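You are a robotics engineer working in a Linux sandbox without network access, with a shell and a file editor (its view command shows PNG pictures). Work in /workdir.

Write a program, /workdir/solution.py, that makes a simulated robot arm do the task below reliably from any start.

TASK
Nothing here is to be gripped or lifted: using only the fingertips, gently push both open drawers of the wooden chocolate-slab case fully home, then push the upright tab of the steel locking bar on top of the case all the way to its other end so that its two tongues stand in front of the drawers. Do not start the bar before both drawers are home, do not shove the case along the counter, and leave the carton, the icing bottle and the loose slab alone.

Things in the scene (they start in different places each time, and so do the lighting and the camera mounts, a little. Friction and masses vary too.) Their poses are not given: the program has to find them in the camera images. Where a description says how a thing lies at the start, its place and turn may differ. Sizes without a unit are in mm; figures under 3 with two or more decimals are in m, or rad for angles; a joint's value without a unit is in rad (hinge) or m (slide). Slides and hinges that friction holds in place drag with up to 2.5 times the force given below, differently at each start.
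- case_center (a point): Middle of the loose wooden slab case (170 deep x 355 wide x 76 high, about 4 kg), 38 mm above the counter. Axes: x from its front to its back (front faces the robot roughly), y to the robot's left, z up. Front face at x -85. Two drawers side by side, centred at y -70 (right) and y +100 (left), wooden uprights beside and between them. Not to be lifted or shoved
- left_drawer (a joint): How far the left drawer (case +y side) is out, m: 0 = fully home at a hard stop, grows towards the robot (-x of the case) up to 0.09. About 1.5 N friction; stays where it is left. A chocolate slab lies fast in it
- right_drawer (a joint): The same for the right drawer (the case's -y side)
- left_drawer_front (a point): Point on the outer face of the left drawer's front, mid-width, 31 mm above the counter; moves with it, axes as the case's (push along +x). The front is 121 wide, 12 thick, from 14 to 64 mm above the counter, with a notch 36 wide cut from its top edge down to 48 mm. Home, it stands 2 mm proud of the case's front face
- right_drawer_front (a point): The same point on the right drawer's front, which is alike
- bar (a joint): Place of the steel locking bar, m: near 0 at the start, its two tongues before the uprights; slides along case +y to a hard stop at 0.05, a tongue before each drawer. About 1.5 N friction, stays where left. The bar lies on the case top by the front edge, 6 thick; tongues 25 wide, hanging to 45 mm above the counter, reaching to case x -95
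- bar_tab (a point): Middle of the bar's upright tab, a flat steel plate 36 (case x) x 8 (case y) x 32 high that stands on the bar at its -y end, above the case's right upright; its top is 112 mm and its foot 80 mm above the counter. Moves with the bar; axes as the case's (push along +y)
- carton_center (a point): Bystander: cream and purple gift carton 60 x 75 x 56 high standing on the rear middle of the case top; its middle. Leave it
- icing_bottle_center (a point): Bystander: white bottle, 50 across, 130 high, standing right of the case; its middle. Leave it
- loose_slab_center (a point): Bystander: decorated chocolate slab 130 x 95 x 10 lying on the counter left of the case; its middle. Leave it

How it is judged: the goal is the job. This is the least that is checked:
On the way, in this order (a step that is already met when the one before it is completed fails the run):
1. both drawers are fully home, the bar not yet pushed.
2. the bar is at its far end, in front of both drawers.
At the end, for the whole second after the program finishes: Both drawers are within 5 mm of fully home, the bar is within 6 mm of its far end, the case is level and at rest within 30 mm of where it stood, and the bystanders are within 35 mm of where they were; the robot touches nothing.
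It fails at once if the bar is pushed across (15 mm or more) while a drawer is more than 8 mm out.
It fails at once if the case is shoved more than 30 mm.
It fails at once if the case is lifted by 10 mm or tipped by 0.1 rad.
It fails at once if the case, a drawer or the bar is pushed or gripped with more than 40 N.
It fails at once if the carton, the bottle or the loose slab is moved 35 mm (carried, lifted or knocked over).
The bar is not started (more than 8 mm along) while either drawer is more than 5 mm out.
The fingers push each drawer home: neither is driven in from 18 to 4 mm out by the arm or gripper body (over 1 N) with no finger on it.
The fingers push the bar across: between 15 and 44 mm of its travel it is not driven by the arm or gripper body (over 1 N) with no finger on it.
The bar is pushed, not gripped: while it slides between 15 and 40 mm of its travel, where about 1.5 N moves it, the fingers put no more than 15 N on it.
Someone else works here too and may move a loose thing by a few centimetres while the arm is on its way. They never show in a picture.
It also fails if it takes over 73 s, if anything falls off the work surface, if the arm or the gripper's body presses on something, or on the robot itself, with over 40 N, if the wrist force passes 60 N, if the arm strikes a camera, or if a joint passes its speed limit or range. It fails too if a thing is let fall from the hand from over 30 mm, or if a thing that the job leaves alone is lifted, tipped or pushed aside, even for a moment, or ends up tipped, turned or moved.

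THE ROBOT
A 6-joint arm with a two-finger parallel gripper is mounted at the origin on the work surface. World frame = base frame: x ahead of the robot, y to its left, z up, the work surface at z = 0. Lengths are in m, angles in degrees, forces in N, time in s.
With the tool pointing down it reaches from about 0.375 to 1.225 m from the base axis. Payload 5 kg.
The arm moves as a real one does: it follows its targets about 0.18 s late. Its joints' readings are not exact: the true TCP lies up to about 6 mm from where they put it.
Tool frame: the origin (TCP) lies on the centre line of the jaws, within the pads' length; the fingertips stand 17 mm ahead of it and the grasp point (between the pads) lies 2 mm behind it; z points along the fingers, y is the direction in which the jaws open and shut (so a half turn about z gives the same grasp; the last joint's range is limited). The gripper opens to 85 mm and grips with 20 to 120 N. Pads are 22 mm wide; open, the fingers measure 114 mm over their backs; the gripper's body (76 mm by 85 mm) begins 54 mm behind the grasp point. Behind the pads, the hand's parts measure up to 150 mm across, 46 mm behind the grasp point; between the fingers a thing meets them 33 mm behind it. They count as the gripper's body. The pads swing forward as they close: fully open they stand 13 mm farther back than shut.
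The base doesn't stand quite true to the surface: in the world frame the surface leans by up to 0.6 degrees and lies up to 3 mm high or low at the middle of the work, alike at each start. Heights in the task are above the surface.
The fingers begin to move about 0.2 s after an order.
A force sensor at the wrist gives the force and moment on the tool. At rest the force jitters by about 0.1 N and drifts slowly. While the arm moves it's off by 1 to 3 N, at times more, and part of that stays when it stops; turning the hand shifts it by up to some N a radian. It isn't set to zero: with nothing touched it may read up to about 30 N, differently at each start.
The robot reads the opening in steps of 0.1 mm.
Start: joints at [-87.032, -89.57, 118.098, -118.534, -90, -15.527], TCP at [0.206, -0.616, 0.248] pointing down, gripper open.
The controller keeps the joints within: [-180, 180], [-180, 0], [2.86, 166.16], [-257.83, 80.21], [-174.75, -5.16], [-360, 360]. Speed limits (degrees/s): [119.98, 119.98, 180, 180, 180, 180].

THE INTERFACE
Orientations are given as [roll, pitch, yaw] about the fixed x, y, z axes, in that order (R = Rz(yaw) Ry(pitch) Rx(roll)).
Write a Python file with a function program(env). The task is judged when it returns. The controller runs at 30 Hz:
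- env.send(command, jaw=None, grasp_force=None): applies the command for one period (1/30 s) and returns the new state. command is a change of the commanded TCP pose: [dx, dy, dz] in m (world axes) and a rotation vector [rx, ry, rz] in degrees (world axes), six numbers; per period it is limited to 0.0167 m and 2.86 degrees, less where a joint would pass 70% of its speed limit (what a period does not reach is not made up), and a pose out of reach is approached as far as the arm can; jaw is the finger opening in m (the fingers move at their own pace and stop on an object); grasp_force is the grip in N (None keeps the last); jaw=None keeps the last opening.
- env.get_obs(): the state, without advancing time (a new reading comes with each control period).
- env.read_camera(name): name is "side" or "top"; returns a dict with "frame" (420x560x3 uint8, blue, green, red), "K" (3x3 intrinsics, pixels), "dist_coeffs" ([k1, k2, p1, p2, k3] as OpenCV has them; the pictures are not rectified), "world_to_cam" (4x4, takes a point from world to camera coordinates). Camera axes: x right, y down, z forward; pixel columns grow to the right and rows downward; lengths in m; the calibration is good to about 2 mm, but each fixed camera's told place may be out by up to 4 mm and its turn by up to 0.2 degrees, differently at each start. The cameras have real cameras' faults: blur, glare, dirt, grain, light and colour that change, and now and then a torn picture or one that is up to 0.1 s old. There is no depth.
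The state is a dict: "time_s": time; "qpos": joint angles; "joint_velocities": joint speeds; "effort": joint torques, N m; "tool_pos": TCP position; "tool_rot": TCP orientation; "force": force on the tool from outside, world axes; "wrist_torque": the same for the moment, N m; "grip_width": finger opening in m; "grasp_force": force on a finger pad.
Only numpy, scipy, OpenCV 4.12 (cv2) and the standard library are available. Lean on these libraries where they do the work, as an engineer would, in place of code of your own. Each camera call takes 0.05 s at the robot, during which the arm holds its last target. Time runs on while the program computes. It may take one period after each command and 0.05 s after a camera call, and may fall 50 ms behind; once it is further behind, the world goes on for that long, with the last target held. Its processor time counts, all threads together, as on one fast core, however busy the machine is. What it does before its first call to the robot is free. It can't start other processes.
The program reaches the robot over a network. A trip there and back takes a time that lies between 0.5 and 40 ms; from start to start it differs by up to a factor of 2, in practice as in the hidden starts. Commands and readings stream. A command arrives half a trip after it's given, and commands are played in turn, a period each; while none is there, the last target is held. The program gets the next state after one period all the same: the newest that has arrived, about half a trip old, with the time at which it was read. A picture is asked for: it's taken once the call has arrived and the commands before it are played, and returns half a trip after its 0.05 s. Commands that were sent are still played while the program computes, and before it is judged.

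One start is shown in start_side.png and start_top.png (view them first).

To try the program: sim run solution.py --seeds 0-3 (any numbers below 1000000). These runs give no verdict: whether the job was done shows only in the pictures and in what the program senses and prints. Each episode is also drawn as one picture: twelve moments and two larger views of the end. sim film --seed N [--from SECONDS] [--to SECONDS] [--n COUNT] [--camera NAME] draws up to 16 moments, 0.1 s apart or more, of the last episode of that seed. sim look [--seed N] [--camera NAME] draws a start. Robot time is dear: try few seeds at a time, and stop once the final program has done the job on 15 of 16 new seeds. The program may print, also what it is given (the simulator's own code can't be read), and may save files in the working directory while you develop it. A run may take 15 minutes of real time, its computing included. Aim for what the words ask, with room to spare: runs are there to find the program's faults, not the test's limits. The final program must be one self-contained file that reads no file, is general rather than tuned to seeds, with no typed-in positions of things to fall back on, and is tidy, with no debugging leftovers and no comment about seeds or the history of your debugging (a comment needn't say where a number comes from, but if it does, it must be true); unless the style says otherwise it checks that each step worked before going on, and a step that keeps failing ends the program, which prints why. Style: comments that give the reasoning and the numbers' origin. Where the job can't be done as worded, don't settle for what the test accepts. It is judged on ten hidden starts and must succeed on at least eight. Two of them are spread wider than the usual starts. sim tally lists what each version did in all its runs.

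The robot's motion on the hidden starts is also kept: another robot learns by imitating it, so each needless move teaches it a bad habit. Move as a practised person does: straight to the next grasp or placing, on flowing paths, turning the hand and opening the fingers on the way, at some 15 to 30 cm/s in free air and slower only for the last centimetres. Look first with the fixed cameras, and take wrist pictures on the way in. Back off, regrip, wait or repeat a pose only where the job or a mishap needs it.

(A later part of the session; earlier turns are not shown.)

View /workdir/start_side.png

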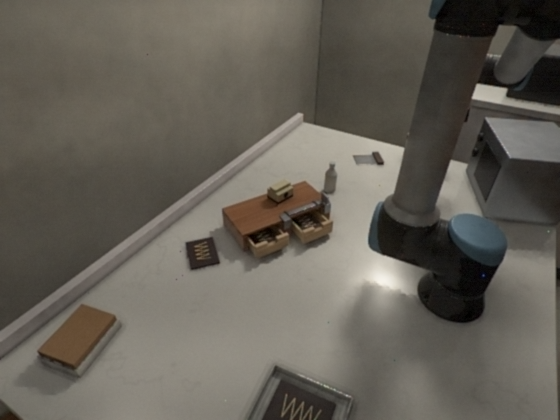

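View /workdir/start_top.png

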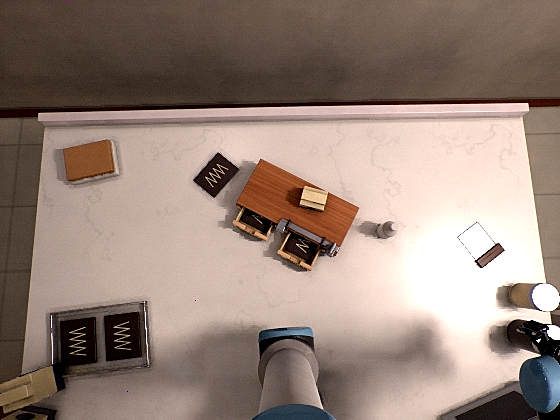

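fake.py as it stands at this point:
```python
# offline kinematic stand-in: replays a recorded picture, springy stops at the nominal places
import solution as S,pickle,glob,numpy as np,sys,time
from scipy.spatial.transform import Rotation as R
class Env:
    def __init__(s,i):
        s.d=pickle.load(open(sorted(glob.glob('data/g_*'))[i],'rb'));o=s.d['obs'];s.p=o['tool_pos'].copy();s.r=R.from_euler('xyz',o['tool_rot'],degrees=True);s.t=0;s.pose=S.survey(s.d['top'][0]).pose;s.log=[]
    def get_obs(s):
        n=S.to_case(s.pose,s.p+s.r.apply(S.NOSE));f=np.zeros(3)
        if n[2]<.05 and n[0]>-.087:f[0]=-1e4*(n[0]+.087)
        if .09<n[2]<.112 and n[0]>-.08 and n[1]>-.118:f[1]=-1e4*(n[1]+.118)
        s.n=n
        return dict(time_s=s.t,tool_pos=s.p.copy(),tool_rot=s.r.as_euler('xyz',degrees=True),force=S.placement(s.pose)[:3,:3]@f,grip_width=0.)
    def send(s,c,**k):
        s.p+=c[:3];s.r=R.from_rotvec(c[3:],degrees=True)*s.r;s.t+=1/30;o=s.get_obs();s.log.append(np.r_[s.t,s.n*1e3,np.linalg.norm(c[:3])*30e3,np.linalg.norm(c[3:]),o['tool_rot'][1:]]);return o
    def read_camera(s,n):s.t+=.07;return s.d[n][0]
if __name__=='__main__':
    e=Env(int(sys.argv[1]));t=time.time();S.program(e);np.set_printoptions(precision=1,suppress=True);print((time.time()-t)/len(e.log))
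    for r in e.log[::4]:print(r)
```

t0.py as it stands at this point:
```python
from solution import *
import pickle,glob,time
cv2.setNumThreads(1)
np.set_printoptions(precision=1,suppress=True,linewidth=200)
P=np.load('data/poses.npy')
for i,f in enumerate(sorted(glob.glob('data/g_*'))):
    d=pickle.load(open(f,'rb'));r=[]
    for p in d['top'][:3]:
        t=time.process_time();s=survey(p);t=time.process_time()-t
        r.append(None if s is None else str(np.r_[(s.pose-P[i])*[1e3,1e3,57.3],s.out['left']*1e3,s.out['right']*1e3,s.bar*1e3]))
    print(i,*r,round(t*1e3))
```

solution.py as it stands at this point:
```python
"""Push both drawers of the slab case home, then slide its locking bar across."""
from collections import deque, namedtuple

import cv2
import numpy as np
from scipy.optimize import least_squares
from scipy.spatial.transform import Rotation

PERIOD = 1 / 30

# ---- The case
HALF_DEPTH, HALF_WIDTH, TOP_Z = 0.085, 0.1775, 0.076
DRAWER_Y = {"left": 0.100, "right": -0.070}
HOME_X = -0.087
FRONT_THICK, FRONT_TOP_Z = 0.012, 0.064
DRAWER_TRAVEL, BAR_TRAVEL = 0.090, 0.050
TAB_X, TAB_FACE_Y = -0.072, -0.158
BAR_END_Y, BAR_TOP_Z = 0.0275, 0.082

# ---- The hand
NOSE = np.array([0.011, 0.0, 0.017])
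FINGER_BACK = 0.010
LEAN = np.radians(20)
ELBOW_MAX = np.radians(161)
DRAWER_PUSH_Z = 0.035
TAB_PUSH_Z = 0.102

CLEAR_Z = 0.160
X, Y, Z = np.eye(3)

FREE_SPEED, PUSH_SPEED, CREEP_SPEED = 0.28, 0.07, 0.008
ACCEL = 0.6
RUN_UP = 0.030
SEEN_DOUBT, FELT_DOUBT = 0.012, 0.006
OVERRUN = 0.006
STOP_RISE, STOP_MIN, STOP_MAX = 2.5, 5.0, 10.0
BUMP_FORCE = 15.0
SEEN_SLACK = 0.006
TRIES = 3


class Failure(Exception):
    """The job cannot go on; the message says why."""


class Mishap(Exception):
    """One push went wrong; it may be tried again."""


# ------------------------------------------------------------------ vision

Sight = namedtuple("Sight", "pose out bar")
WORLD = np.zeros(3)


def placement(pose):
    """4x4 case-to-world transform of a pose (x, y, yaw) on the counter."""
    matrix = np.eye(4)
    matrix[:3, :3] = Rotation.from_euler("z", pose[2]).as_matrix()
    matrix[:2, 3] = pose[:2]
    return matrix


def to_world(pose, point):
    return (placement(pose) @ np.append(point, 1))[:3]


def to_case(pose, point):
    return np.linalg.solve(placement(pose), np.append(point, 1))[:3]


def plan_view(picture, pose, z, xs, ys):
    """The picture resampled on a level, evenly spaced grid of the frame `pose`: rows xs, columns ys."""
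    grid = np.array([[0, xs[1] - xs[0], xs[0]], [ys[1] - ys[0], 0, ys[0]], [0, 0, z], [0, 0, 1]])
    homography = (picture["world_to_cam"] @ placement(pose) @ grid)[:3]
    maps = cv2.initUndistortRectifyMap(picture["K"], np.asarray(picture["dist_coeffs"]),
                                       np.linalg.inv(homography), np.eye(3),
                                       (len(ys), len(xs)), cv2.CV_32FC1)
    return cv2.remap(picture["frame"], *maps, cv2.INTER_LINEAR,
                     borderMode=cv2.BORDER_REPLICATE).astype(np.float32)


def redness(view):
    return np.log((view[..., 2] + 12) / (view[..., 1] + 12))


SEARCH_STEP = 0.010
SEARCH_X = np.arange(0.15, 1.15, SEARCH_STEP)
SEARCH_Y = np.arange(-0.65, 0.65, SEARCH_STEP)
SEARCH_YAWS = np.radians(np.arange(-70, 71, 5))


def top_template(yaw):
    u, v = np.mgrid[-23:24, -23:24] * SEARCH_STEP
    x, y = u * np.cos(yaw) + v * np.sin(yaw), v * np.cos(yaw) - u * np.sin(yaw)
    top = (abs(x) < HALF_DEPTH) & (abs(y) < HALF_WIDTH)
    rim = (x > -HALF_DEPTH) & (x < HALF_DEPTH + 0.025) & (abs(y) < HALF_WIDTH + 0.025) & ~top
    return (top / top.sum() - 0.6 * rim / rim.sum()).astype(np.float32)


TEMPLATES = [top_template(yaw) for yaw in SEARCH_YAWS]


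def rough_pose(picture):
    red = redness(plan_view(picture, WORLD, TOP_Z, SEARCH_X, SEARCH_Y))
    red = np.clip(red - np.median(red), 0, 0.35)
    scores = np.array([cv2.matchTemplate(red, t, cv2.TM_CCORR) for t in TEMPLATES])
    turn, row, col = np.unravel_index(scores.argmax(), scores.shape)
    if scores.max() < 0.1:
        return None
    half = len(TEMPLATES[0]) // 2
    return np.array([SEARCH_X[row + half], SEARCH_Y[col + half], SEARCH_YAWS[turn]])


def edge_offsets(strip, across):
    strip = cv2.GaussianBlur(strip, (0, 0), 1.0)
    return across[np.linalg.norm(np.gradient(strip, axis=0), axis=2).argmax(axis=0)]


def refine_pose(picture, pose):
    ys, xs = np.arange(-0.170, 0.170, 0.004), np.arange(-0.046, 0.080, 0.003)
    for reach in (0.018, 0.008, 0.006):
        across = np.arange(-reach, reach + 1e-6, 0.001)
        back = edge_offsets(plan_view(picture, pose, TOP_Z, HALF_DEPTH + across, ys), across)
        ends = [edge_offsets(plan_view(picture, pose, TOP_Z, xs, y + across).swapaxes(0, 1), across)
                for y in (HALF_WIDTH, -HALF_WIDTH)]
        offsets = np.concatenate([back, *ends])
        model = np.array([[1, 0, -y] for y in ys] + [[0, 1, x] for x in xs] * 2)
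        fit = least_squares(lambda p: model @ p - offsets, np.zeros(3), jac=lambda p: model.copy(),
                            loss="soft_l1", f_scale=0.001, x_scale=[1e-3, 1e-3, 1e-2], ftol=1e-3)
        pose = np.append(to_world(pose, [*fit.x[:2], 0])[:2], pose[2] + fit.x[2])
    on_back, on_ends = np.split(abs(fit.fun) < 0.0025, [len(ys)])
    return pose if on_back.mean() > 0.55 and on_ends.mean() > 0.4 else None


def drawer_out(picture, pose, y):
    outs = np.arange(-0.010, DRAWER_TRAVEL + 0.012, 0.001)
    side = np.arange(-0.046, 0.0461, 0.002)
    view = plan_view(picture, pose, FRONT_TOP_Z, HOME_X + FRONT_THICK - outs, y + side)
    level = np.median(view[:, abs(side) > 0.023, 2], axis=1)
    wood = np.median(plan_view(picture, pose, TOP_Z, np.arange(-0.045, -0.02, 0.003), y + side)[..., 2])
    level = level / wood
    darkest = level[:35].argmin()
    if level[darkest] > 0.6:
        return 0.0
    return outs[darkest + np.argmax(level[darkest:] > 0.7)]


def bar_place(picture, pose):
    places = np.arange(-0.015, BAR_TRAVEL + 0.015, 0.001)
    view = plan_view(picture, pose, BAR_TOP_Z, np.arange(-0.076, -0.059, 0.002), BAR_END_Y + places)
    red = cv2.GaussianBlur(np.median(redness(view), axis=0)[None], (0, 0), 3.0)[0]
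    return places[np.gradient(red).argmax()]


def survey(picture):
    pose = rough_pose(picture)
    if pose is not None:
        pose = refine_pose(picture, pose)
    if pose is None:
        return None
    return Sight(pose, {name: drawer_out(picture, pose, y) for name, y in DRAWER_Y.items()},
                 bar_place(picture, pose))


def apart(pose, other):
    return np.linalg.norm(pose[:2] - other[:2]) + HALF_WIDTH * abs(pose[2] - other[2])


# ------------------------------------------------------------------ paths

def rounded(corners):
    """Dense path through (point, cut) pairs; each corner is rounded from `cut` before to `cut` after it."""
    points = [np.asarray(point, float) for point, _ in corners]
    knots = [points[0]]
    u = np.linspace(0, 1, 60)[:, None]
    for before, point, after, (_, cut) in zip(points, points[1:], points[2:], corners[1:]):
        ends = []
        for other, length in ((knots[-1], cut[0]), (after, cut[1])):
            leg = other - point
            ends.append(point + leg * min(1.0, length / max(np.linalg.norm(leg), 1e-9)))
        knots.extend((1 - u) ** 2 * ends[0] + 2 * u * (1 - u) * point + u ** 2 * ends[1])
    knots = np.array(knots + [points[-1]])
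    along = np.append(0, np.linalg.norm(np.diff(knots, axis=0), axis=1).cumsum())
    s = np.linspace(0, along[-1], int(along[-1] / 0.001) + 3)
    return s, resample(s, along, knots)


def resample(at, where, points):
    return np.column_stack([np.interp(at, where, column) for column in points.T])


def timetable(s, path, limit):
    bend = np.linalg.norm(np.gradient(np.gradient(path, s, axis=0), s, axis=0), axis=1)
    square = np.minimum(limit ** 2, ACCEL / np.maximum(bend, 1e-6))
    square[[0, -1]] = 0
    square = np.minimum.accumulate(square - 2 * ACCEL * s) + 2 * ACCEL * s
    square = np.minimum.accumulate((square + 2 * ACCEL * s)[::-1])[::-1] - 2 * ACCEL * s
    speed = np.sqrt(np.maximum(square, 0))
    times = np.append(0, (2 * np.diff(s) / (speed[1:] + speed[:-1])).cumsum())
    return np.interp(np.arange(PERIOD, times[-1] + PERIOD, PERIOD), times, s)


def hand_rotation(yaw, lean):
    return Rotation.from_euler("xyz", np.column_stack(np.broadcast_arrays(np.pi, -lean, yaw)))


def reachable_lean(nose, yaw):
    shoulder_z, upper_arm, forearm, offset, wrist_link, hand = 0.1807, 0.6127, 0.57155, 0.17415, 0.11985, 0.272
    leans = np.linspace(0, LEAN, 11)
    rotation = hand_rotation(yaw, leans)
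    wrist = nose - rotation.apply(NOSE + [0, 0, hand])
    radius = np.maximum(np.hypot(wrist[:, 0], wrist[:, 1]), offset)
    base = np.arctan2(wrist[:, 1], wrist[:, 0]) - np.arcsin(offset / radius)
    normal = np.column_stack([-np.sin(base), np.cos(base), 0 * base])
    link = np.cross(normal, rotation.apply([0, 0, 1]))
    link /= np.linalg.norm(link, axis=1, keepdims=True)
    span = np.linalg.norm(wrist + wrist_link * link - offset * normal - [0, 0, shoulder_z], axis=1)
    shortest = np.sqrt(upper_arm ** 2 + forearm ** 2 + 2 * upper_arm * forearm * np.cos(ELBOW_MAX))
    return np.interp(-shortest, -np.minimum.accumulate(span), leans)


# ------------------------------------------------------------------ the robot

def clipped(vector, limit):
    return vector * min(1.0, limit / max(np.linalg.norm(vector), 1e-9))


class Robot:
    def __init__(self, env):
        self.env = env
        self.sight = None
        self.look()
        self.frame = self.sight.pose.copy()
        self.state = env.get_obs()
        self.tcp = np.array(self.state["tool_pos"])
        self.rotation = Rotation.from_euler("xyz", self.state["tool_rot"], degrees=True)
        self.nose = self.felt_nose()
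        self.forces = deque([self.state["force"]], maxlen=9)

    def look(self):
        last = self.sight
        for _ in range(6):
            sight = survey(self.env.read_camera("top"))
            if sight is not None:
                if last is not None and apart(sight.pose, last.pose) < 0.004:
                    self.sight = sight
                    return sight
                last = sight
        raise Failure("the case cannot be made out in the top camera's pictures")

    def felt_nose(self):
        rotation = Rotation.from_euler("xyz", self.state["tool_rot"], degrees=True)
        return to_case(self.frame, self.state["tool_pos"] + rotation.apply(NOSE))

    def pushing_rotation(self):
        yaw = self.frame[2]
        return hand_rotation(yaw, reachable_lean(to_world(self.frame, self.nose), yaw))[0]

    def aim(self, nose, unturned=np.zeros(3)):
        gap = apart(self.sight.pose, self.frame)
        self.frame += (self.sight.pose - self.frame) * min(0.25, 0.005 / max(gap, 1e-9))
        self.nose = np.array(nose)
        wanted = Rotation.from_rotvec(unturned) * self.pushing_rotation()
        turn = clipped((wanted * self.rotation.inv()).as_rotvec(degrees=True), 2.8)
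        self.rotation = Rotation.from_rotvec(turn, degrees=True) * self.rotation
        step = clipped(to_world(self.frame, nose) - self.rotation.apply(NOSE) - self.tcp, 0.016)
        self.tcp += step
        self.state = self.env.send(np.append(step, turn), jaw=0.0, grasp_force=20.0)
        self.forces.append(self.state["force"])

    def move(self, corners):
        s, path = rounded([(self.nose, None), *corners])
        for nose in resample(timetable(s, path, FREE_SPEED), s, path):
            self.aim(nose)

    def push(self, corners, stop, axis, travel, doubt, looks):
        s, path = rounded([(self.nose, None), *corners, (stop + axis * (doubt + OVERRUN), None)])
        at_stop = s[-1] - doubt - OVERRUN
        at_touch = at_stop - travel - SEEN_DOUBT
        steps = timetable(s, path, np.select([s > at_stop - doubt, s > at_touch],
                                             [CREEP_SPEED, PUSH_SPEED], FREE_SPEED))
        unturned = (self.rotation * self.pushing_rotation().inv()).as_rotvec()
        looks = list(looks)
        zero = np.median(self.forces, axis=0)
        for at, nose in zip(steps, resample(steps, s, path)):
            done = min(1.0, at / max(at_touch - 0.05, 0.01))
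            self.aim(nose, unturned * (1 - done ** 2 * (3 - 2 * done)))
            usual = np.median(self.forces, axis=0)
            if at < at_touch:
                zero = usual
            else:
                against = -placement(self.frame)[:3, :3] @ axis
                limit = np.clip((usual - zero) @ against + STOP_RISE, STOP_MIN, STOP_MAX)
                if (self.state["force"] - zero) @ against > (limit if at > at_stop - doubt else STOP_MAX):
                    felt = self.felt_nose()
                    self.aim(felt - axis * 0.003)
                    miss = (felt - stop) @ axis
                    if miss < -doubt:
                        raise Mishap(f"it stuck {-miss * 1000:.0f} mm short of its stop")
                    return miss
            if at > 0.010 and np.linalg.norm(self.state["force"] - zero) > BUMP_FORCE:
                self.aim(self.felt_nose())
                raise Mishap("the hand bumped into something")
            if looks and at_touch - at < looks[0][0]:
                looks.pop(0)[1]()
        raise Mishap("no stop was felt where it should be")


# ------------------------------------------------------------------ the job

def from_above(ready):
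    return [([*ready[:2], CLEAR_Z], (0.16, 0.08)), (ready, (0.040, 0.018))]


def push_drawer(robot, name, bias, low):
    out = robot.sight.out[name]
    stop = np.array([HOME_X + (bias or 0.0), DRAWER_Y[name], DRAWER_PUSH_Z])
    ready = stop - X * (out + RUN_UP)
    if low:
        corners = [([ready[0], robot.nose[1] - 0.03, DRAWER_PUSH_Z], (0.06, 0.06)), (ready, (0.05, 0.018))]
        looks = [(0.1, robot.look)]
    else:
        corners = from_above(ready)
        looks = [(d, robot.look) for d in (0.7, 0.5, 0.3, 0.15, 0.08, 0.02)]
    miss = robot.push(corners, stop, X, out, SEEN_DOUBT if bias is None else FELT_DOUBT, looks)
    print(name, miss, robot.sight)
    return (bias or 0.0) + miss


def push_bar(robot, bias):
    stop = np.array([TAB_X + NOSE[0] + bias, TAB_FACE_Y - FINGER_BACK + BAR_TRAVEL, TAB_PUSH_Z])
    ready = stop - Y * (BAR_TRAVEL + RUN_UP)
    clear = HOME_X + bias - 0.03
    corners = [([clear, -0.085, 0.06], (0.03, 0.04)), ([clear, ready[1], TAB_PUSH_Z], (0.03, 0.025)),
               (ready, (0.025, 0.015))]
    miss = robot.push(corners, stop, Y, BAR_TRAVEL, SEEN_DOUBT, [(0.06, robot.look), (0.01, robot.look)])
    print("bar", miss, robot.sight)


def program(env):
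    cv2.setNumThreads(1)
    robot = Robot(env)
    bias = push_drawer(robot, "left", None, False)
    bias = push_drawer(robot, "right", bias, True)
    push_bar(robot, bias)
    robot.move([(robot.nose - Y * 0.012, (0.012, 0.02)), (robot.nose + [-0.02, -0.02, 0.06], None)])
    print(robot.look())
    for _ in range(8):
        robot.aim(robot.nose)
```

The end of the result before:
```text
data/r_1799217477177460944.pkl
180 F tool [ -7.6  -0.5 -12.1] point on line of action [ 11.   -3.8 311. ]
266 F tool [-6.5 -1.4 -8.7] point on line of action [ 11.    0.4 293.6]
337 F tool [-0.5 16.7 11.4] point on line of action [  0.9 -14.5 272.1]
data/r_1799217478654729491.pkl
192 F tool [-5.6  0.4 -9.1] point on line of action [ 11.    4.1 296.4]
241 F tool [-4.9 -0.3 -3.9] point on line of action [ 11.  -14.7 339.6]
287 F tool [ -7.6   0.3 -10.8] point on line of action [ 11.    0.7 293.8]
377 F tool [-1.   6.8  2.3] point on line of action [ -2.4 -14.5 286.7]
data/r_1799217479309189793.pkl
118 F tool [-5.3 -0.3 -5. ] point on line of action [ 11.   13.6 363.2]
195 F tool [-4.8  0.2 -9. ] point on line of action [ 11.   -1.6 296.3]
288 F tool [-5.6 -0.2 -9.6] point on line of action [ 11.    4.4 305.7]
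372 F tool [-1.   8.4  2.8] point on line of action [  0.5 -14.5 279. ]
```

```bash
cd /workdir; sed -i 's/^FINGER_BACK = 0.010/FINGER_BACK = 0.0145/; s/^TAB_X, TAB_FACE_Y = -0.072, -0.158/TAB_X, TAB_FACE_Y = -0.072, -0.162/' solution.py
cat > probe_tail.py <<'E'

def touch(robot, start, axis, n=220):
    robot.move([(start,None)])
    for _ in range(12): robot.aim(robot.nose)
    z=np.median(robot.forces,0)
    for _ in range(n):
        robot.aim(robot.nose+axis*.0003)
        if np.linalg.norm(robot.state['force']-z)>5:
            f=robot.felt_nose(); robot.aim(f-axis*.003); robot.move([(start,None)]); return (f*1e3).round(1)
    robot.move([(start,None)])
def program(env):
    robot = Robot(env)
    bias = push_drawer(robot, "left", None, False)
    bias = push_drawer(robot, "right", bias, True)
    push_bar(robot, bias)
    x,y,z=robot.nose; y-=.008
    robot.move([(np.array([x,y,z]),None)])
    for h in (.096,.102,.108,.114):
        print('side',h,touch(robot,np.array([x,y,h]),Y,70))
    robot.move([(np.array([x,y,.13]),None)])
    print('tab top (heel is 7.5 lower)',touch(robot,np.array([x+.004,-.107,.13]),-Z))
    robot.move([(np.array([x,y,.13]),None)])
    print('guide/bar under finger',touch(robot,np.array([x,y+.006,.102]),-Z))
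E
cat solution.py probe_tail.py > probe.py; sim run probe.py --seeds 3-4
cat > t1.py <<'E'
from solution import *
import pickle,glob
np.set_printoptions(precision=2,suppress=True,linewidth=220)
def show(tag,p):
    s=survey(p);r=[]
    for n,y in DRAWER_Y.items():
        side=np.arange(-0.046,0.0461,0.002)
        v=plan_view(p,s.pose,.064,HOME_X-s.out[n]+np.arange(.002,.0101,.002),y+side)[:,abs(side)>.023]
        c=plan_view(p,s.pose,0,np.arange(-.26,-.19,.005),np.arange(-.2,.2,.01))
        c2=plan_view(p,s.pose,0,np.arange(-.3,.2,.01),np.arange(-.4,.4,.01))
        yl=lambda v:np.median(np.log((v[...,2]+12)/(v[...,0]+12)))
        r+=[s.out[n]*1e3,yl(v)-yl(c2)]
    print(tag,np.array(r),round(yl(c),2),round(yl(c2),2))
for i,f in enumerate(sorted(glob.glob('data/g_*'))):show(i,pickle.load(open(f,'rb'))['top'][0])
for f in sorted(glob.glob('data/r_*'))[1:]:
    for i,n,p in pickle.load(open(f,'rb'))[2][-4:]:show('r%d'%i,p)
E
python3 t1.py
```

```text
seed 3: ran (32.3 s)
  peaks (forces smoothed over 0.04 s; joint_speed as a share of its limit): {'wrist_N': 15.06, 'joint_speed': 0.37}
  printed:
    left 0.0026286175290786556 Sight(pose=array([ 0.5838785 , -0.15296704, -0.00458766]), out={'left': np.float64(0.03899999999999996), 'right': np.float64(0.05199999999999994)}, bar=np.float64(0.0030000000000000165))
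    right -0.0008320581494758589 Sight(pose=array([ 0.58387618, -0.15295599, -0.00470565]), out={'left': 0.0, 'right': np.float64(0.05199999999999994)}, bar=np.float64(0.0030000000000000165))
    bar 0.0024036551050364563 Sight(pose=array([ 0.58390727, -0.15299481, -0.00417639]), out={'left': np.float64(0.01599999999999998), 'right': np.float64(0.003999999999999988)}, bar=np.float64(0.0030000000000000165))
    side 0.096 [ -59.1 -124.3   96.1]
    side 0.102 [ -59.1 -124.2  102.1]
    side 0.108 [ -59.1 -122.8  108.1]
    side 0.114 [ -59.1 -117.1  114.1]
    tab top (heel is 7.5 lower) [ -55.1 -107.1  117.3]
    guide/bar under finger [ -59.  -129.2   86. ]
seed 4: ran (34.47 s)
  peaks (forces smoothed over 0.04 s; joint_speed as a share of its limit): {'wrist_N': 13.88, 'joint_speed': 0.38}
  printed:
    left 0.007801636257268388 Sight(pose=array([ 6.61222692e-01, -9.82546036e-05, -2.17336572e-01]), out={'left': np.float64(0.07699999999999993), 'right': np.float64(0.07399999999999994)}, bar=np.float64(-0.000999999999999987))
    right 0.0005468670455572172 Sight(pose=array([ 6.61116756e-01, -3.27398042e-05, -2.18434268e-01]), out={'left': np.float64(0.025999999999999968), 'right': np.float64(0.07299999999999994)}, bar=np.float64(-0.000999999999999987))
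    bar 0.002612409941100638 Sight(pose=array([ 6.61228636e-01, -7.27991634e-05, -2.17258483e-01]), out={'left': np.float64(0.027999999999999962), 'right': np.float64(0.006999999999999987)}, bar=np.float64(-0.000999999999999987))
    side 0.096 [ -52.6 -124.    96. ]
    side 0.102 [ -52.6 -123.8  102. ]
    side 0.108 [ -52.6 -122.9  108. ]
    side 0.114 [ -52.6 -116.8  114. ]
    tab top (heel is 7.5 lower) [ -48.5 -107.   118.8]
    guide/bar under finger [ -52.4 -128.9   87.5]
seed 3 drawn, picture: /workdir/pics/film_26_3.png
seed 4 drawn, picture: /workdir/pics/film_26_4.png
2 run
0 [72.    0.53 54.    0.48] 0.15 0.16
1 [32.    0.56 46.    0.43] 0.11 0.1
2 [78.    0.55 62.    0.46] 0.3 0.3
3 [39.    0.48 52.    0.7 ] 0.16 0.15
4 [46.    0.39 52.    0.4 ] -0.03 -0.02
5 [76.    0.45 73.    0.58] 0.35 0.39
6 [26.    0.51 35.    0.5 ] 0.22 0.23
7 [77.    0.72 66.    0.52] 0.26 0.26
8 [38.    0.55 56.    0.58] 0.27 0.29
9 [43.    0.37 64.    0.41] 0.22 0.21
10 [32.    0.58 64.    0.54] 0.16 0.16
11 [50.    0.58 75.    0.61] 0.25 0.26
12 [60.    0.38 51.    0.39] 0.16 0.15
13 [52.    0.59 31.    0.45] 0.23 0.24
14 [37.    0.43 60.    0.48] 0.09 0.09
15 [47.    0.58 37.    0.38] 0.23 0.24
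16 [62.    0.64 34.    0.52] 0.28 0.28
17 [54.    0.42 57.    0.43] 0.14 0.15
18 [64.    0.47 61.    0.54] 0.14 0.14
19 [47.    0.65 48.    0.53] 0.3 0.31
r102 [32.    0.59 47.    0.42] 0.11 0.1
r202 [ 0.    0.93 46.    0.42] 0.1 0.1
r294 [0.   0.69 0.   0.56] 0.1 0.09
r306 [0.   0.69 0.   0.56] 0.1 0.09
r217 [ 0.    1.04 62.    0.48] 0.29 0.3
r316 [0.   1.23 3.   0.71] 0.29 0.3
r328 [ 9.    0.81 12.    0.33] 0.28 0.29
r400 [0.   0.5  5.   0.48] 0.28 0.29
r218 [35.    0.01 54.    0.49] 0.15 0.16
r316 [35.    0.01 45.   -0.01] 0.15 0.15
r328 [35.  0. 45. -0.] 0.15 0.15
r394 [34.    0.01 44.   -0.01] 0.14 0.15
```

```bash
cd /workdir; cat > solution.py <<'E'
"""Push both drawers of the slab case home, then slide its locking bar across.

The top camera gives the case's pose and how far the drawers are out. All paths are
laid out in the case's frame, so they follow it if it is seen to have been moved.
The shut fingertips do the three pushes (left drawer, right drawer, tab) without
the hand being turned in between. Each push creeps over its last millimetres and
ends when the wrist feels the hard stop.

Lengths are in m, angles in rad, forces in N; case axes as the task gives them.
"""
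from collections import deque, namedtuple

import cv2
import numpy as np
from scipy.optimize import least_squares
from scipy.spatial.transform import Rotation

PERIOD = 1 / 30
X, Y, Z = np.eye(3)

# The case, from the task's description.
HALF_DEPTH, HALF_WIDTH, TOP_Z = 0.085, 0.1775, 0.076
DRAWER_Y = {"left": 0.100, "right": -0.070}  # left first: the right one is next to the tab
HOME_X = -0.087                              # a drawer's face at home, 2 mm proud of the case
FRONT_THICK, FRONT_TOP_Z = 0.012, 0.064
DRAWER_TRAVEL, BAR_TRAVEL = 0.090, 0.050
BAR_TOP_Z = 0.082
# Where the bar's parts are at bar = 0; the task leaves these open.
TAB_X = -0.072       # the tab's middle, measured in pictures
TAB_FACE_Y = -0.162  # its right face, measured by touch
BAR_END_Y = 0.0275   # the bar's left end: half a tongue past the middle upright's centre

# The hand. Paths are for its "nose", the leading edge of the shut fingertips.
NOSE = np.array([0.011, 0.0, 0.017])  # tool frame: half a pad's width, the tips' lead
FINGER_BACK = 0.0145                  # a finger's thickness, (114 - 85) / 2 mm
# Leaning back this far keeps the links and the body (38 mm from the axis, 73 mm
# behind the tips) from standing ahead of the nose, where they would meet the case.
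LEAN = np.radians(20)
ELBOW_MAX = np.radians(161)  # 5 degrees inside the joint's range
DRAWER_PUSH_Z = 0.035        # on the solid part of a front (14 to 48 mm), under the notch
TAB_PUSH_Z = 0.101           # by touch the tips meet the bar at 87 mm and slip over the tab at 117
CLEAR_Z = 0.160              # above the tallest thing, the 130 mm bottle

# Motion. The arm is stiff and answers late: against a stop the force grows by about
# 0.5 N per period for each mm/s, and for two periods after the order to back off.
FREE_SPEED, PUSH_SPEED, CREEP_SPEED = 0.28, 0.07, 0.008
ACCEL = 0.6
RUN_UP = 0.030       # a push starts this far from the face it is to meet
SEEN_DOUBT = 0.012   # error of a place that was only seen: camera 6 mm, arm 6 mm
FELT_DOUBT = 0.006   # error of one drawer's stop once the other's has been felt
OVERRUN = 0.006      # how far past the doubt a stop is sought; 18 mm in all cannot shove 30
# Way left before touching at which a picture is taken. Each one holds the arm for two
# periods, so they are few, late, and where the path is slow anyway.
LOOKS_FROM_ABOVE = (0.13, 0.02)
LOOKS_FROM_BESIDE = (0.05,)

# Forces. Sliding takes at most 2.5 x 1.5 N, and the sensor is off by up to 3 N in motion.
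STOP_RISE = 2.5                 # a stop is this much more than the force of sliding,
STOP_MIN, STOP_MAX = 5.0, 10.0  # but never less or more than this in all
BUMP_FORCE = 15.0

# Checks.
STOPS_AGREE = 0.004  # both drawers' stops lie in one plane; the task allows 5 mm
PLAINLY_OUT = 0.020  # less than this, the camera cannot tell from a shadow on a shut front
BAR_SLACK = 0.006    # what the task allows
MAX_MISHAPS = 4


class Mishap(Exception):
    """A step went wrong and may be tried again; the message says how."""


# ---------------------------------------------------------------- frames

def placement(pose):
    """The 4x4 case-to-world transform of a pose (x, y, yaw) on the counter."""
    matrix = np.eye(4)
    matrix[:3, :3] = Rotation.from_euler("z", pose[2]).as_matrix()
    matrix[:2, 3] = pose[:2]
    return matrix


def to_world(pose, point):
    return (placement(pose) @ np.append(point, 1))[:3]


def to_case(pose, point):
    return np.linalg.solve(placement(pose), np.append(point, 1))[:3]


def apart(pose, other):
    """About how far the ends of the case move from one pose to the other."""
    return np.linalg.norm(pose[:2] - other[:2]) + HALF_WIDTH * abs(pose[2] - other[2])


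# ---------------------------------------------------------------- vision

Sight = namedtuple("Sight", "pose out bar")

# The search covers the arm's reach ahead; the case's front faces the robot roughly.
SEARCH_STEP = 0.010
SEARCH_X = np.arange(0.15, 1.25, SEARCH_STEP)
SEARCH_Y = np.arange(-0.65, 0.65, SEARCH_STEP)
SEARCH_YAWS = np.radians(np.arange(-70, 71, 5))


def plan_view(picture, pose, z, xs, ys):
    """The picture resampled on an even grid (rows xs, columns ys) at height z in the frame `pose`."""
    grid = np.array([[0, xs[1] - xs[0], xs[0]], [ys[1] - ys[0], 0, ys[0]], [0, 0, z], [0, 0, 1]])
    homography = (picture["world_to_cam"] @ placement(pose) @ grid)[:3]
    maps = cv2.initUndistortRectifyMap(picture["K"], np.asarray(picture["dist_coeffs"]),
                                       np.linalg.inv(homography), np.eye(3),
                                       (len(ys), len(xs)), cv2.CV_32FC1)
    return cv2.remap(picture["frame"], *maps, cv2.INTER_LINEAR,
                     borderMode=cv2.BORDER_REPLICATE).astype(np.float32)


# Log ratios of colours hardly change in shadow; the 12 grey levels calm the grain in the dark.
def redness(view):
    return np.log((view[..., 2] + 12) / (view[..., 1] + 12))


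def yellowness(view):
    return np.log((view[..., 2] + 12) / (view[..., 0] + 12))


def top_template(yaw):
    """Weights that reward red on the case's top and punish it behind and beside the top."""
    u, v = np.mgrid[-23:24, -23:24] * SEARCH_STEP
    x, y = u * np.cos(yaw) + v * np.sin(yaw), v * np.cos(yaw) - u * np.sin(yaw)
    top = (abs(x) < HALF_DEPTH) & (abs(y) < HALF_WIDTH)
    rim = (x > -HALF_DEPTH) & (x < HALF_DEPTH + 0.025) & (abs(y) < HALF_WIDTH + 0.025) & ~top
    return (top / top.sum() - 0.6 * rim / rim.sum()).astype(np.float32)


TEMPLATES = [top_template(yaw) for yaw in SEARCH_YAWS]


def rough_pose(counter):
    """The case's pose to a search step, from a plan view of the counter; None if it is not there."""
    red = redness(counter)
    red = np.clip(red - np.median(red), 0, 0.35)  # the median is the colour of the light
    scores = np.array([cv2.matchTemplate(red, template, cv2.TM_CCORR) for template in TEMPLATES])
    if scores.max() < 0.1:  # the case scores about 0.27
        return None
    turn, row, column = np.unravel_index(scores.argmax(), scores.shape)
    half = len(TEMPLATES[0]) // 2
    return np.array([SEARCH_X[row + half], SEARCH_Y[column + half], SEARCH_YAWS[turn]])


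def edge_offsets(strip, across):
    """For each column of a strip, where along `across` its colour changes fastest."""
    strip = cv2.GaussianBlur(strip, (0, 0), 1.0)
    return across[np.linalg.norm(np.gradient(strip, axis=0), axis=2).argmax(axis=0)]


def refine_pose(picture, pose):
    """Fit the top's back edge and two ends (the front is cluttered); None if they do not fit."""
    ys, xs = np.arange(-0.170, 0.170, 0.004), np.arange(-0.046, 0.080, 0.003)
    # How each edge point moves along its normal for a small change of (x, y, yaw).
    model = np.array([[1, 0, -y] for y in ys] + [[0, 1, x] for x in xs] * 2)
    for reach in (0.018, 0.008, 0.006):
        across = np.arange(-reach, reach + 1e-6, 0.001)
        strips = [plan_view(picture, pose, TOP_Z, HALF_DEPTH + across, ys)]
        strips += [plan_view(picture, pose, TOP_Z, xs, y + across).swapaxes(0, 1)
                   for y in (HALF_WIDTH, -HALF_WIDTH)]
        offsets = np.concatenate([edge_offsets(strip, across) for strip in strips])
        fit = least_squares(lambda change: model @ change - offsets, np.zeros(3), lambda _: model.copy(),
                            loss="soft_l1", f_scale=0.001, x_scale=[1e-3, 1e-3, 1e-2], ftol=1e-3)
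        pose = np.append(to_world(pose, [*fit.x[:2], 0])[:2], pose[2] + fit.x[2])
    # The carton may hide a third of the back edge, and the hand most of one end.
    on_back, on_ends = np.split(abs(fit.fun) < 0.0025, [len(ys)])
    return pose if on_back.mean() > 0.55 and on_ends.mean() > 0.4 else None


def drawer_out(picture, pose, y, counter_yellowness):
    """How far out the drawer at y is: where its dark inside ends at its pale front. 0 if none shows."""
    outs = np.arange(-0.010, DRAWER_TRAVEL + 0.025, 0.001)
    side = np.arange(-0.046, 0.0461, 0.002)
    view = plan_view(picture, pose, FRONT_TOP_Z, HOME_X + FRONT_THICK - outs, y + side)
    view = view[:, abs(side) > 0.023]  # beside the notch and the slab's decoration
    top = plan_view(picture, pose, TOP_Z, np.arange(-0.045, -0.020, 0.003), y + side)
    level = np.median(view[..., 2], axis=1) / np.median(top[..., 2])
    darkest = level[outs < 0.025].argmin()
    front = darkest + np.argmax(level[darkest:] > 0.7)
    if level[darkest] > 0.6 or outs[front] > DRAWER_TRAVEL + 0.005:
        return 0.0
    # A shadow on the counter ends in the same way, but a front is yellower, by 0.35 or more.
    is_wood = np.median(yellowness(view[front + 2:front + 11])) > counter_yellowness + 0.18
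    return outs[front] if is_wood else 0.0


def bar_place(picture, pose):
    """The bar's travel: where its grey left end gives way to the red top."""
    places = np.arange(-0.015, BAR_TRAVEL + 0.015, 0.001)
    view = plan_view(picture, pose, BAR_TOP_Z, np.arange(-0.076, -0.059, 0.002), BAR_END_Y + places)
    red = cv2.GaussianBlur(np.median(redness(view), axis=0)[None], (0, 0), 3.0)[0]
    return places[np.gradient(red).argmax()]


def survey(picture):
    """What one picture shows of the case, or None."""
    counter = plan_view(picture, np.zeros(3), TOP_Z, SEARCH_X, SEARCH_Y)
    pose = rough_pose(counter)
    if pose is not None:
        pose = refine_pose(picture, pose)
    if pose is None:
        return None
    yellow = np.median(yellowness(counter))
    out = {name: drawer_out(picture, pose, y, yellow) for name, y in DRAWER_Y.items()}
    return Sight(pose, out, bar_place(picture, pose))


# ---------------------------------------------------------------- paths

def resample(at, where, points):
    return np.column_stack([np.interp(at, where, column) for column in points.T])


def clipped(vector, limit):
    return vector * min(1.0, limit / max(np.linalg.norm(vector), 1e-9))


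def rounded(start, corners, end):
    """Arc lengths and points, 1 mm apart, of a path past corners (point, cut before, cut after)."""
    points = [np.asarray(corner[0], float) for corner in corners] + [end]
    knots = [start]
    u = np.linspace(0, 1, 60)[:, None]
    for point, following, (_, before, after) in zip(points, points[1:], corners):
        entry, leave = point + clipped(knots[-1] - point, before), point + clipped(following - point, after)
        knots.extend((1 - u) ** 2 * entry + 2 * u * (1 - u) * point + u ** 2 * leave)
    knots = np.array(knots + [end])
    along = np.append(0, np.linalg.norm(np.diff(knots, axis=0), axis=1).cumsum())
    s = np.linspace(0, along[-1], int(along[-1] / 0.001) + 3)
    return s, resample(s, along, knots)


def timetable(s, path, limit):
    """Arc length at each period, from rest to rest, within the speed limit and ACCEL."""
    bend = np.linalg.norm(np.gradient(np.gradient(path, s, axis=0), s, axis=0), axis=1)
    square = np.minimum(limit ** 2, ACCEL / np.maximum(bend, 1e-6))
    square[[0, -1]] = 0
    ramp = 2 * ACCEL * s  # speed squared may change by no more than this, forwards and backwards
    square = np.minimum.accumulate(square - ramp) + ramp
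    square = np.minimum.accumulate((square + ramp)[::-1])[::-1] - ramp
    speed = np.sqrt(np.maximum(square, 0))
    times = np.append(0, (2 * np.diff(s) / (speed[1:] + speed[:-1])).cumsum())
    return np.interp(np.arange(PERIOD, times[-1] + PERIOD, PERIOD), times, s)


def hand_rotation(yaw, lean):
    """Fingers down and `lean` forwards along the heading `yaw`, jaws across it."""
    return Rotation.from_euler("xyz", np.column_stack(np.broadcast_arrays(np.pi, -lean, yaw)))


def reachable_lean(nose, yaw):
    """LEAN, or less where the nose is so near the base that the elbow would fold too far."""
    # A UR10e's links, which reproduce the given start pose; `hand` is from the wrist to the TCP.
    shoulder_z, upper_arm, forearm = 0.1807, 0.6127, 0.57155
    offset, wrist_link, hand = 0.17415, 0.11985, 0.272
    leans = np.linspace(0, LEAN, 11)
    rotation = hand_rotation(yaw, leans)
    wrist = nose - rotation.apply(NOSE + Z * hand)
    radius = np.maximum(np.hypot(wrist[:, 0], wrist[:, 1]), offset)
    base = np.arctan2(wrist[:, 1], wrist[:, 0]) - np.arcsin(offset / radius)
    normal = np.column_stack([-np.sin(base), np.cos(base), np.zeros_like(base)])  # of the arm's plane
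    link = np.cross(normal, rotation.apply(Z))
    link /= np.linalg.norm(link, axis=1, keepdims=True)
    span = np.linalg.norm(wrist + wrist_link * link - offset * normal - Z * shoulder_z, axis=1)
    shortest = np.sqrt(upper_arm ** 2 + forearm ** 2 + 2 * upper_arm * forearm * np.cos(ELBOW_MAX))
    return np.interp(-shortest, -np.minimum.accumulate(span), leans)


# ---------------------------------------------------------------- the robot

def look(env, known, pictures):
    """A sight of the case whose pose agrees with the one before, as a torn picture's would not."""
    for _ in range(pictures):
        sight = survey(env.read_camera("top"))
        if sight is not None:
            if known is not None and apart(sight.pose, known.pose) < 0.004:
                return sight
            known = sight
    return None


class Robot:
    """Moves the nose in the case's frame and watches the wrist force."""

    def __init__(self, env, sight):
        self.env = env
        self.sight = sight              # the latest trusted one
        self.frame = sight.pose.copy()  # the pose that paths are laid in; it eases to the sight's
        self.state = env.get_obs()
        self.tcp = np.array(self.state["tool_pos"])  # tcp, rotation and nose are as commanded
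        self.rotation = Rotation.from_euler("xyz", self.state["tool_rot"], degrees=True)
        self.nose = self.felt_nose()
        self.heading = X                # of the latest push
        self.forces = deque([self.state["force"]], maxlen=9)

    def look(self):
        """Take a new sight; if the case is hidden, keep the old one and return None."""
        sight = look(self.env, self.sight, 4)
        self.sight = sight or self.sight
        return sight

    def felt_nose(self):
        rotation = Rotation.from_euler("xyz", self.state["tool_rot"], degrees=True)
        return to_case(self.frame, self.state["tool_pos"] + rotation.apply(NOSE))

    def pushing_rotation(self):
        yaw = self.frame[2]
        return hand_rotation(yaw, reachable_lean(to_world(self.frame, self.nose), yaw))[0]

    def aim(self, nose, unturned=np.zeros(3)):
        """One period towards `nose`, the hand short of its pushing attitude by `unturned`."""
        gap = apart(self.sight.pose, self.frame)
        self.frame += (self.sight.pose - self.frame) * min(0.25, 0.005 / max(gap, 1e-9))
        self.nose = np.array(nose)
        wanted = Rotation.from_rotvec(unturned) * self.pushing_rotation()
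        # Kept just inside the controller's limits per period, as it drops what is over them.
        turn = clipped((wanted * self.rotation.inv()).as_rotvec(degrees=True), 2.8)
        self.rotation = Rotation.from_rotvec(turn, degrees=True) * self.rotation
        step = clipped(to_world(self.frame, nose) - self.rotation.apply(NOSE) - self.tcp, 0.016)
        self.tcp += step
        self.state = self.env.send(np.append(step, turn), jaw=0.0, grasp_force=20.0)
        self.forces.append(self.state["force"])

    def withdraw(self):
        """Back off from the latest push and rise clear of everything."""
        if self.nose[2] < CLEAR_Z - 0.001:
            back = self.nose - self.heading * 0.015
            s, path = rounded(self.nose, [(back, 0.012, 0.020)], np.append(back[:2], CLEAR_Z))
            for nose in resample(timetable(s, path, FREE_SPEED), s, path):
                self.aim(nose)

    def push(self, corners, stop, heading, travel, doubt, looks, on_the_way):
        """Go past `corners` and push along `heading` over `travel` to a hard stop, in one stroke.

        The stop is expected with the nose within `doubt` of `stop`; returns how far beyond
        `stop` it was felt. `on_the_way` is called at each distance in `looks` before touching.
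        """
        self.heading = heading
        s, path = rounded(self.nose, corners, stop + heading * (doubt + OVERRUN))
        at_stop = s[-1] - doubt - OVERRUN
        at_creep, at_touch = at_stop - doubt, at_stop - travel - SEEN_DOUBT
        steps = timetable(s, path, np.select([s > at_creep, s > at_touch],
                                             [CREEP_SPEED, PUSH_SPEED], FREE_SPEED))
        look_at = set(np.searchsorted(steps, at_touch - np.array(looks)))
        unturned = (self.rotation * self.pushing_rotation().inv()).as_rotvec()
        zero = np.median(self.forces, axis=0)
        for period, (at, nose) in enumerate(zip(steps, resample(steps, s, path))):
            # Any turning of the hand is spread over the way and done 5 cm before touching.
            done = min(1.0, at / max(at_touch - 0.05, 0.01))
            self.aim(nose, unturned * (1 - done ** 2 * (3 - 2 * done)))
            recent = np.median(self.forces, axis=0)
            if at < at_touch:
                zero = recent  # the sensor wanders, so it is zeroed up to the last moment
            else:
                against = -placement(self.frame)[:3, :3] @ heading
                limit = STOP_MAX
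                if at > at_creep:
                    limit = np.clip((recent - zero) @ against + STOP_RISE, STOP_MIN, STOP_MAX)
                if (self.state["force"] - zero) @ against > limit:
                    felt = self.felt_nose()
                    self.aim(felt - heading * 0.003)  # the target is ahead of the arm: take it back
                    beyond = (felt - stop) @ heading
                    if beyond < -doubt - OVERRUN:
                        raise Mishap(f"it stuck {-beyond * 1000:.0f} mm short of its stop")
                    return beyond
            # Over the first centimetre the push before this one may still be letting go.
            if at > 0.010 and np.linalg.norm(self.state["force"] - zero) > BUMP_FORCE:
                self.aim(self.felt_nose())
                raise Mishap("the hand bumped into something")
            if period in look_at:
                on_the_way()
        raise Mishap("no stop was felt where it should be")


# ---------------------------------------------------------------- the job
# `homes` holds, for each drawer known to be home, how far beyond HOME_X its stop was felt.
# That is the joint error of camera and arm along the case's x, and it corrects later pushes.

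def from_above(ready):
    """Corners of a swoop over everything and down to `ready`."""
    return [([*ready[:2], CLEAR_Z], 0.160, 0.080), (ready, 0.040, 0.018)]


def push_drawer(robot, name, homes):
    out = robot.sight.out[name]
    if out < PLAINLY_OUT:  # not made out, so allow for its whole travel
        out = DRAWER_TRAVEL
    beside = robot.nose[2] < TOP_Z  # straight from the other drawer's stop
    bias = max(homes.values()) if beside else 0.0
    stop = np.array([HOME_X + bias, DRAWER_Y[name], DRAWER_PUSH_Z])
    ready = stop - X * (out + RUN_UP)
    if beside:  # one loop: back out, across in front of the open drawer, and in
        back = [ready[0], 0.8 * robot.nose[1] + 0.2 * ready[1], DRAWER_PUSH_Z]
        corners, doubt, looks = [(back, 0.060, 0.060), (ready, 0.050, 0.018)], FELT_DOUBT, LOOKS_FROM_BESIDE
    else:
        corners, doubt, looks = from_above(ready), SEEN_DOUBT, LOOKS_FROM_ABOVE
    homes[name] = bias + robot.push(corners, stop, X, out, doubt, looks, robot.look)


def check_stops_agree(homes):
    """A drawer that stopped before the other one did is not home."""
    short = min(homes, key=homes.get)
    gap = max(homes.values()) - homes[short]
    if gap > STOPS_AGREE:
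        del homes[short]
        raise Mishap(f"the {short} drawer stopped {gap * 1000:.0f} mm before the other")


def push_bar(robot, homes):
    def check_drawers_shut():
        sight = robot.look()
        for name in DRAWER_Y:
            if sight and sight.out[name] >= PLAINLY_OUT:
                del homes[name]
                raise Mishap(f"the {name} drawer is seen {sight.out[name] * 1000:.0f} mm out")

    # The back of the left finger pushes, with the pad's width centred on the tab's.
    bias = max(homes.values())
    stop = np.array([TAB_X + NOSE[0] + bias, TAB_FACE_Y - FINGER_BACK + BAR_TRAVEL, TAB_PUSH_Z])
    ready = stop - Y * (BAR_TRAVEL + RUN_UP)
    if robot.nose[2] < TOP_Z:  # from the drawer, rise round the tab, 22 mm clear of its tongue
        x = HOME_X + bias - 0.030
        corners = [([x, robot.nose[1] - 0.015, 0.060], 0.030, 0.040),
                   ([x, ready[1], TAB_PUSH_Z], 0.030, 0.025), (ready, 0.025, 0.015)]
        looks = LOOKS_FROM_BESIDE
    else:
        corners, looks = from_above(ready), LOOKS_FROM_ABOVE
    robot.push(corners, stop, Y, BAR_TRAVEL, SEEN_DOUBT, looks, check_drawers_shut)
    robot.withdraw()
    sight = robot.look()
    if sight is None:
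        print("The bar's stop was felt, but the camera could not confirm it.")
    elif sight.bar < BAR_TRAVEL - BAR_SLACK:
        raise Mishap(f"the bar is seen only {sight.bar * 1000:.0f} mm across")


def program(env):
    cv2.setNumThreads(1)  # all threads' time counts, and the images are small
    sight = look(env, None, 20)
    if sight is None:
        print("Stopped: the case cannot be made out in the top camera's pictures.")
        return
    robot = Robot(env, sight)
    homes = {}
    for _ in range(MAX_MISHAPS):
        try:
            for name in DRAWER_Y:
                if name not in homes:
                    step = f"pushing the {name} drawer"
                    push_drawer(robot, name, homes)
            step = "checking the drawers"
            check_stops_agree(homes)
            step = "pushing the bar"
            push_bar(robot, homes)
        except Mishap as mishap:
            print(f"While {step}: {mishap}.")
            robot.withdraw()
            robot.look()
        else:
            print("Done: both drawers are home and the bar is across.")
            return
    print(f"Stopped: {step} keeps failing.")
E
python3 - <<'E'
import re
s=open('/workdir/fake.py').read().replace('-.118','-.1265');open('/workdir/fake.py','w').write(s)
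E
python3 fake.py 0 | head -8; python3 t0.py | cut -c1-45 | head -20
cat > summ.py <<'E'
import solution as S,pickle,glob,numpy as np,sys
from scipy.spatial.transform import Rotation as R
np.set_printoptions(precision=1,suppress=True,linewidth=200)
for f in sorted(glob.glob('data/r_*'))[int(sys.argv[1]):]:
    first,rows,pics=pickle.load(open(f,'rb'));ss=[(i,S.survey(p)) for i,n,p in pics]
    g=[s for i,s in ss if s];print('--- start',g[0].pose*[1e3,1e3,57.3],'out',[round(v*1e3) for v in g[0].out.values()],'end',[round(v*1e3) for v in g[-1].out.values()],'bar',round(g[-1].bar*1e3),'q3max %.0f'%max(o['qpos'][2] for c,o in rows),'T %.1f'%rows[-1][1]['time_s'])
    print('   shift/look',[(i,None if s is None else round(S.apart(s.pose,g[0].pose)*1e3,1).item()) for i,s in ss])
    pose=g[-1].pose;N=np.array([S.to_case(pose,o['tool_pos']+R.from_euler('xyz',o['tool_rot'],degrees=True).apply(S.NOSE)) for c,o in rows])*1e3
    F=np.array([o['force'] for c,o in rows])@S.placement(pose)[:3,:3];r=[]
    for m,ax,nom in (((N[:,2]<50)&(N[:,1]>80),0,-87),((N[:,2]<50)&(N[:,1]<-60),0,-87),((N[:,2]>95)&(N[:,2]<106)&(N[:,0]>-78)&(N[:,1]<-100),1,-126.5)):
        k=np.where(m)[0]
        if len(k):j=k[N[k,ax].argmax()];r.append('%+.1f mm %.0f N'%(N[j,ax]-nom,(F[k[0],ax]-F[j-3:j+3,ax]).max()))
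    print('   stops',r)
E
(cat solution.py; echo "LOOKS_FROM_ABOVE=(.7,.55,.4,.3,.2,.13,.07,.02)"; cat tail.py) > dev.py; sim run dev.py --seeds 5-10; python3 summ.py -6
```

```text
While pushing the bar: the left drawer is seen 72 mm out.
While pushing the bar: the left drawer is seen 72 mm out.
While pushing the bar: the left drawer is seen 72 mm out.
While pushing the bar: the left drawer is seen 72 mm out.
Stopped: pushing the bar keeps failing.
0.0009379946306103565
[   0.2 -315.1 -644.1  231.3   17.3    0.    -0.   -71.5]
[   0.3 -313.8 -636.5  230.6   89.9    0.    -0.   -71.5]
0 [-0.3 -0.2  0.1 72.  54.   1. ] [-0.2 -0.2 
1 [-0.1 -0.   0.  32.  46.   1. ] [-0.  -0.1 
2 [-0.2  0.   0.  78.  62.   2. ] [-0.1  0.1 
3 [-0.   0.1  0.1 39.  52.   3. ] [-0.   0.1 
4 [ 0.  -0.1 -0.  46.  52.   3. ] [-0.1 -0.2 
5 [ 0.   0.2  0.  76.  73.  -1. ] [ 0.   0.3 
6 [-0.2 -0.1  0.1 26.  35.   4. ] [-0.2 -0.1 
7 [-0.1 -0.1  0.  77.  66.   2. ] [-0.1 -0.1 
8 [-0.  -0.1  0.  38.  56.   4. ] [-0.1 -0.  
9 [-0.2 -0.1 -0.1 43.  64.   0. ] [ 0.1 -0.3 
10 [-0.3 -0.3  0.1 32.  64.   0. ] [-0.2 -0.2
11 [-0.2 -0.  -0.  50.  75.   1. ] [-0.1  0.1
12 [-0.   0.2 -0.1 60.  51.   4. ] [-0.1  0.4
13 [ 0.  -0.3 -0.  52.  31.   5. ] [-0.1 -0.2
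14 [-0.3  0.   0.  37.  60.   5. ] [-0.2  0. 
15 [-0.1  0.1  0.  47.  37.   1. ] [-0.1  0.1
16 [-0.4  0.1 -0.1 62.  34.   1. ] [-0.2 -0. 
17 [-0.1 -0.1  0.  54.  57.  -2. ] [-0.1 -0.1
18 [ 0.2 -0.1 -0.1 64.  61.   3. ] [ 0.2 -0.1
19 [ 0.1  0.1 -0.  47.  48.   2. ] [ 0.1  0. 
seed 5: ran (17.72 s, 0.05 s of it while the program computed)
  peaks (forces smoothed over 0.04 s; joint_speed as a share of its limit): {'wrist_N': 14.48, 'joint_speed': 0.45}
  printed:
    Done: both drawers are home and the bar is across.
seed 6: ran (16.0 s, 0.07 s of it while the program computed)
  peaks (forces smoothed over 0.04 s; joint_speed as a share of its limit): {'wrist_N': 14.55, 'joint_speed': 0.37}
  printed:
    Done: both drawers are home and the bar is across.
seed 7: ran (18.46 s)
  peaks (forces smoothed over 0.04 s; joint_speed as a share of its limit): {'wrist_N': 14.41, 'joint_speed': 0.38}
  printed:
    Done: both drawers are home and the bar is across.
seed 8: ran (17.13 s, 0.06 s of it while the program computed)
  peaks (forces smoothed over 0.04 s; joint_speed as a share of its limit): {'wrist_N': 16.9, 'joint_speed': 0.44}
  printed:
    Done: both drawers are home and the bar is across.
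seed 9: ran (16.28 s)
  peaks (forces smoothed over 0.04 s; joint_speed as a share of its limit): {'wrist_N': 16.67, 'joint_speed': 0.35}
  printed:
    Done: both drawers are home and the bar is across.
seed 10: ran (17.08 s)
  peaks (forces smoothed over 0.04 s; joint_speed as a share of its limit): {'wrist_N': 14.98, 'joint_speed': 0.32}
  printed:
    Done: both drawers are home and the bar is across.
seed 5 drawn, picture: /workdir/pics/film_32_5.png
seed 6 drawn, picture: /workdir/pics/film_32_6.png
seed 7 drawn, picture: /workdir/pics/film_32_7.png
seed 8 drawn, picture: /workdir/pics/film_32_8.png
seed 9 drawn, picture: /workdir/pics/film_32_9.png
seed 10 drawn, picture: /workdir/pics/film_32_10.png
6 run
--- start [ 546.7 -109.7  -11.8] out [26, 35] end [0, 0] bar 49 q3max 161 T 14.6
   shift/look [(0, 0.0), (0, 0.2), (16, 0.2), (32, 0.1), (48, 0.4), (59, 0.2), (70, 0.2), (78, 0.1), (87, 0.3), (95, 0.2), (212, 0.2), (296, 0.2), (414, 0.1)]
   stops ['+6.1 mm 12 N', '+4.5 mm 10 N', '+2.6 mm 9 N']
--- start [603.8 124.2   9. ] out [38, 56] end [0, 12] bar 49 q3max 161 T 15.8
   shift/look [(0, 0.0), (0, 0.1), (35, 0.1), (51, 0.1), (67, 0.1), (78, 0.2), (88, 0.1), (96, 0.1), (106, 0.1), (114, 0.1), (231, 0.2), (328, 0.2), (447, 0.1)]
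   stops ['+3.9 mm 14 N', '+3.3 mm 12 N', '+2.9 mm 11 N']
--- start [634.8   4.7 -35.8] out [77, 66] end [0, 0] bar 48 q3max 157 T 17.1
   shift/look [(0, 0.0), (0, 0.1), (38, 0.1), (54, 0.1), (70, 0.1), (81, 0.1), (92, 0.0), (100, 0.1), (109, 0.0), (117, 0.1), (262, 0.0), (365, 0.1), (489, 0.0)]
   stops ['+6.4 mm 12 N', '+6.2 mm 11 N', '+4.4 mm 9 N']
--- start [594.3 148.7 -17. ] out [46, 52] end [0, 0] bar 49 q3max 159 T 16.3
   shift/look [(0, 0.0), (0, 0.1), (45, 0.3), (61, 0.1), (77, 0.3), (88, 0.4), (99, 0.5), (107, 0.4), (116, 0.4), (124, 0.4), (249, 0.5), (348, 0.3), (464, 0.1)]
   stops ['+5.3 mm 11 N', '+5.6 mm 11 N', '+2.3 mm 11 N']
--- start [675.7  55.1  -1.8] out [43, 64] end [0, 2] bar 50 q3max 156 T 14.9
   shift/look [(0, 0.0), (0, 0.7), (34, 0.5), (50, 0.5), (66, 0.2), (77, 0.3), (87, 0.3), (95, 0.3), (105, 0.4), (113, 0.4), (214, 0.2), (317, 0.1), (424, 0.7)]
   stops ['-0.8 mm 9 N', '-1.3 mm 15 N', '+0.2 mm 11 N']
--- start [ 662.1 -107.8  -24. ] out [32, 64] end [0, 14] bar 49 q3max 156 T 15.7
   shift/look [(0, 0.0), (0, 0.2), (25, 0.1), (41, 0.2), (57, 0.2), (68, 0.1), (78, 0.1), (86, 0.1), (95, 0.3), (103, 0.1), (225, 0.3), (328, 0.2), (447, 0.4)]
   stops ['+5.5 mm 12 N', '+5.4 mm 10 N', '+3.0 mm 11 N']
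```

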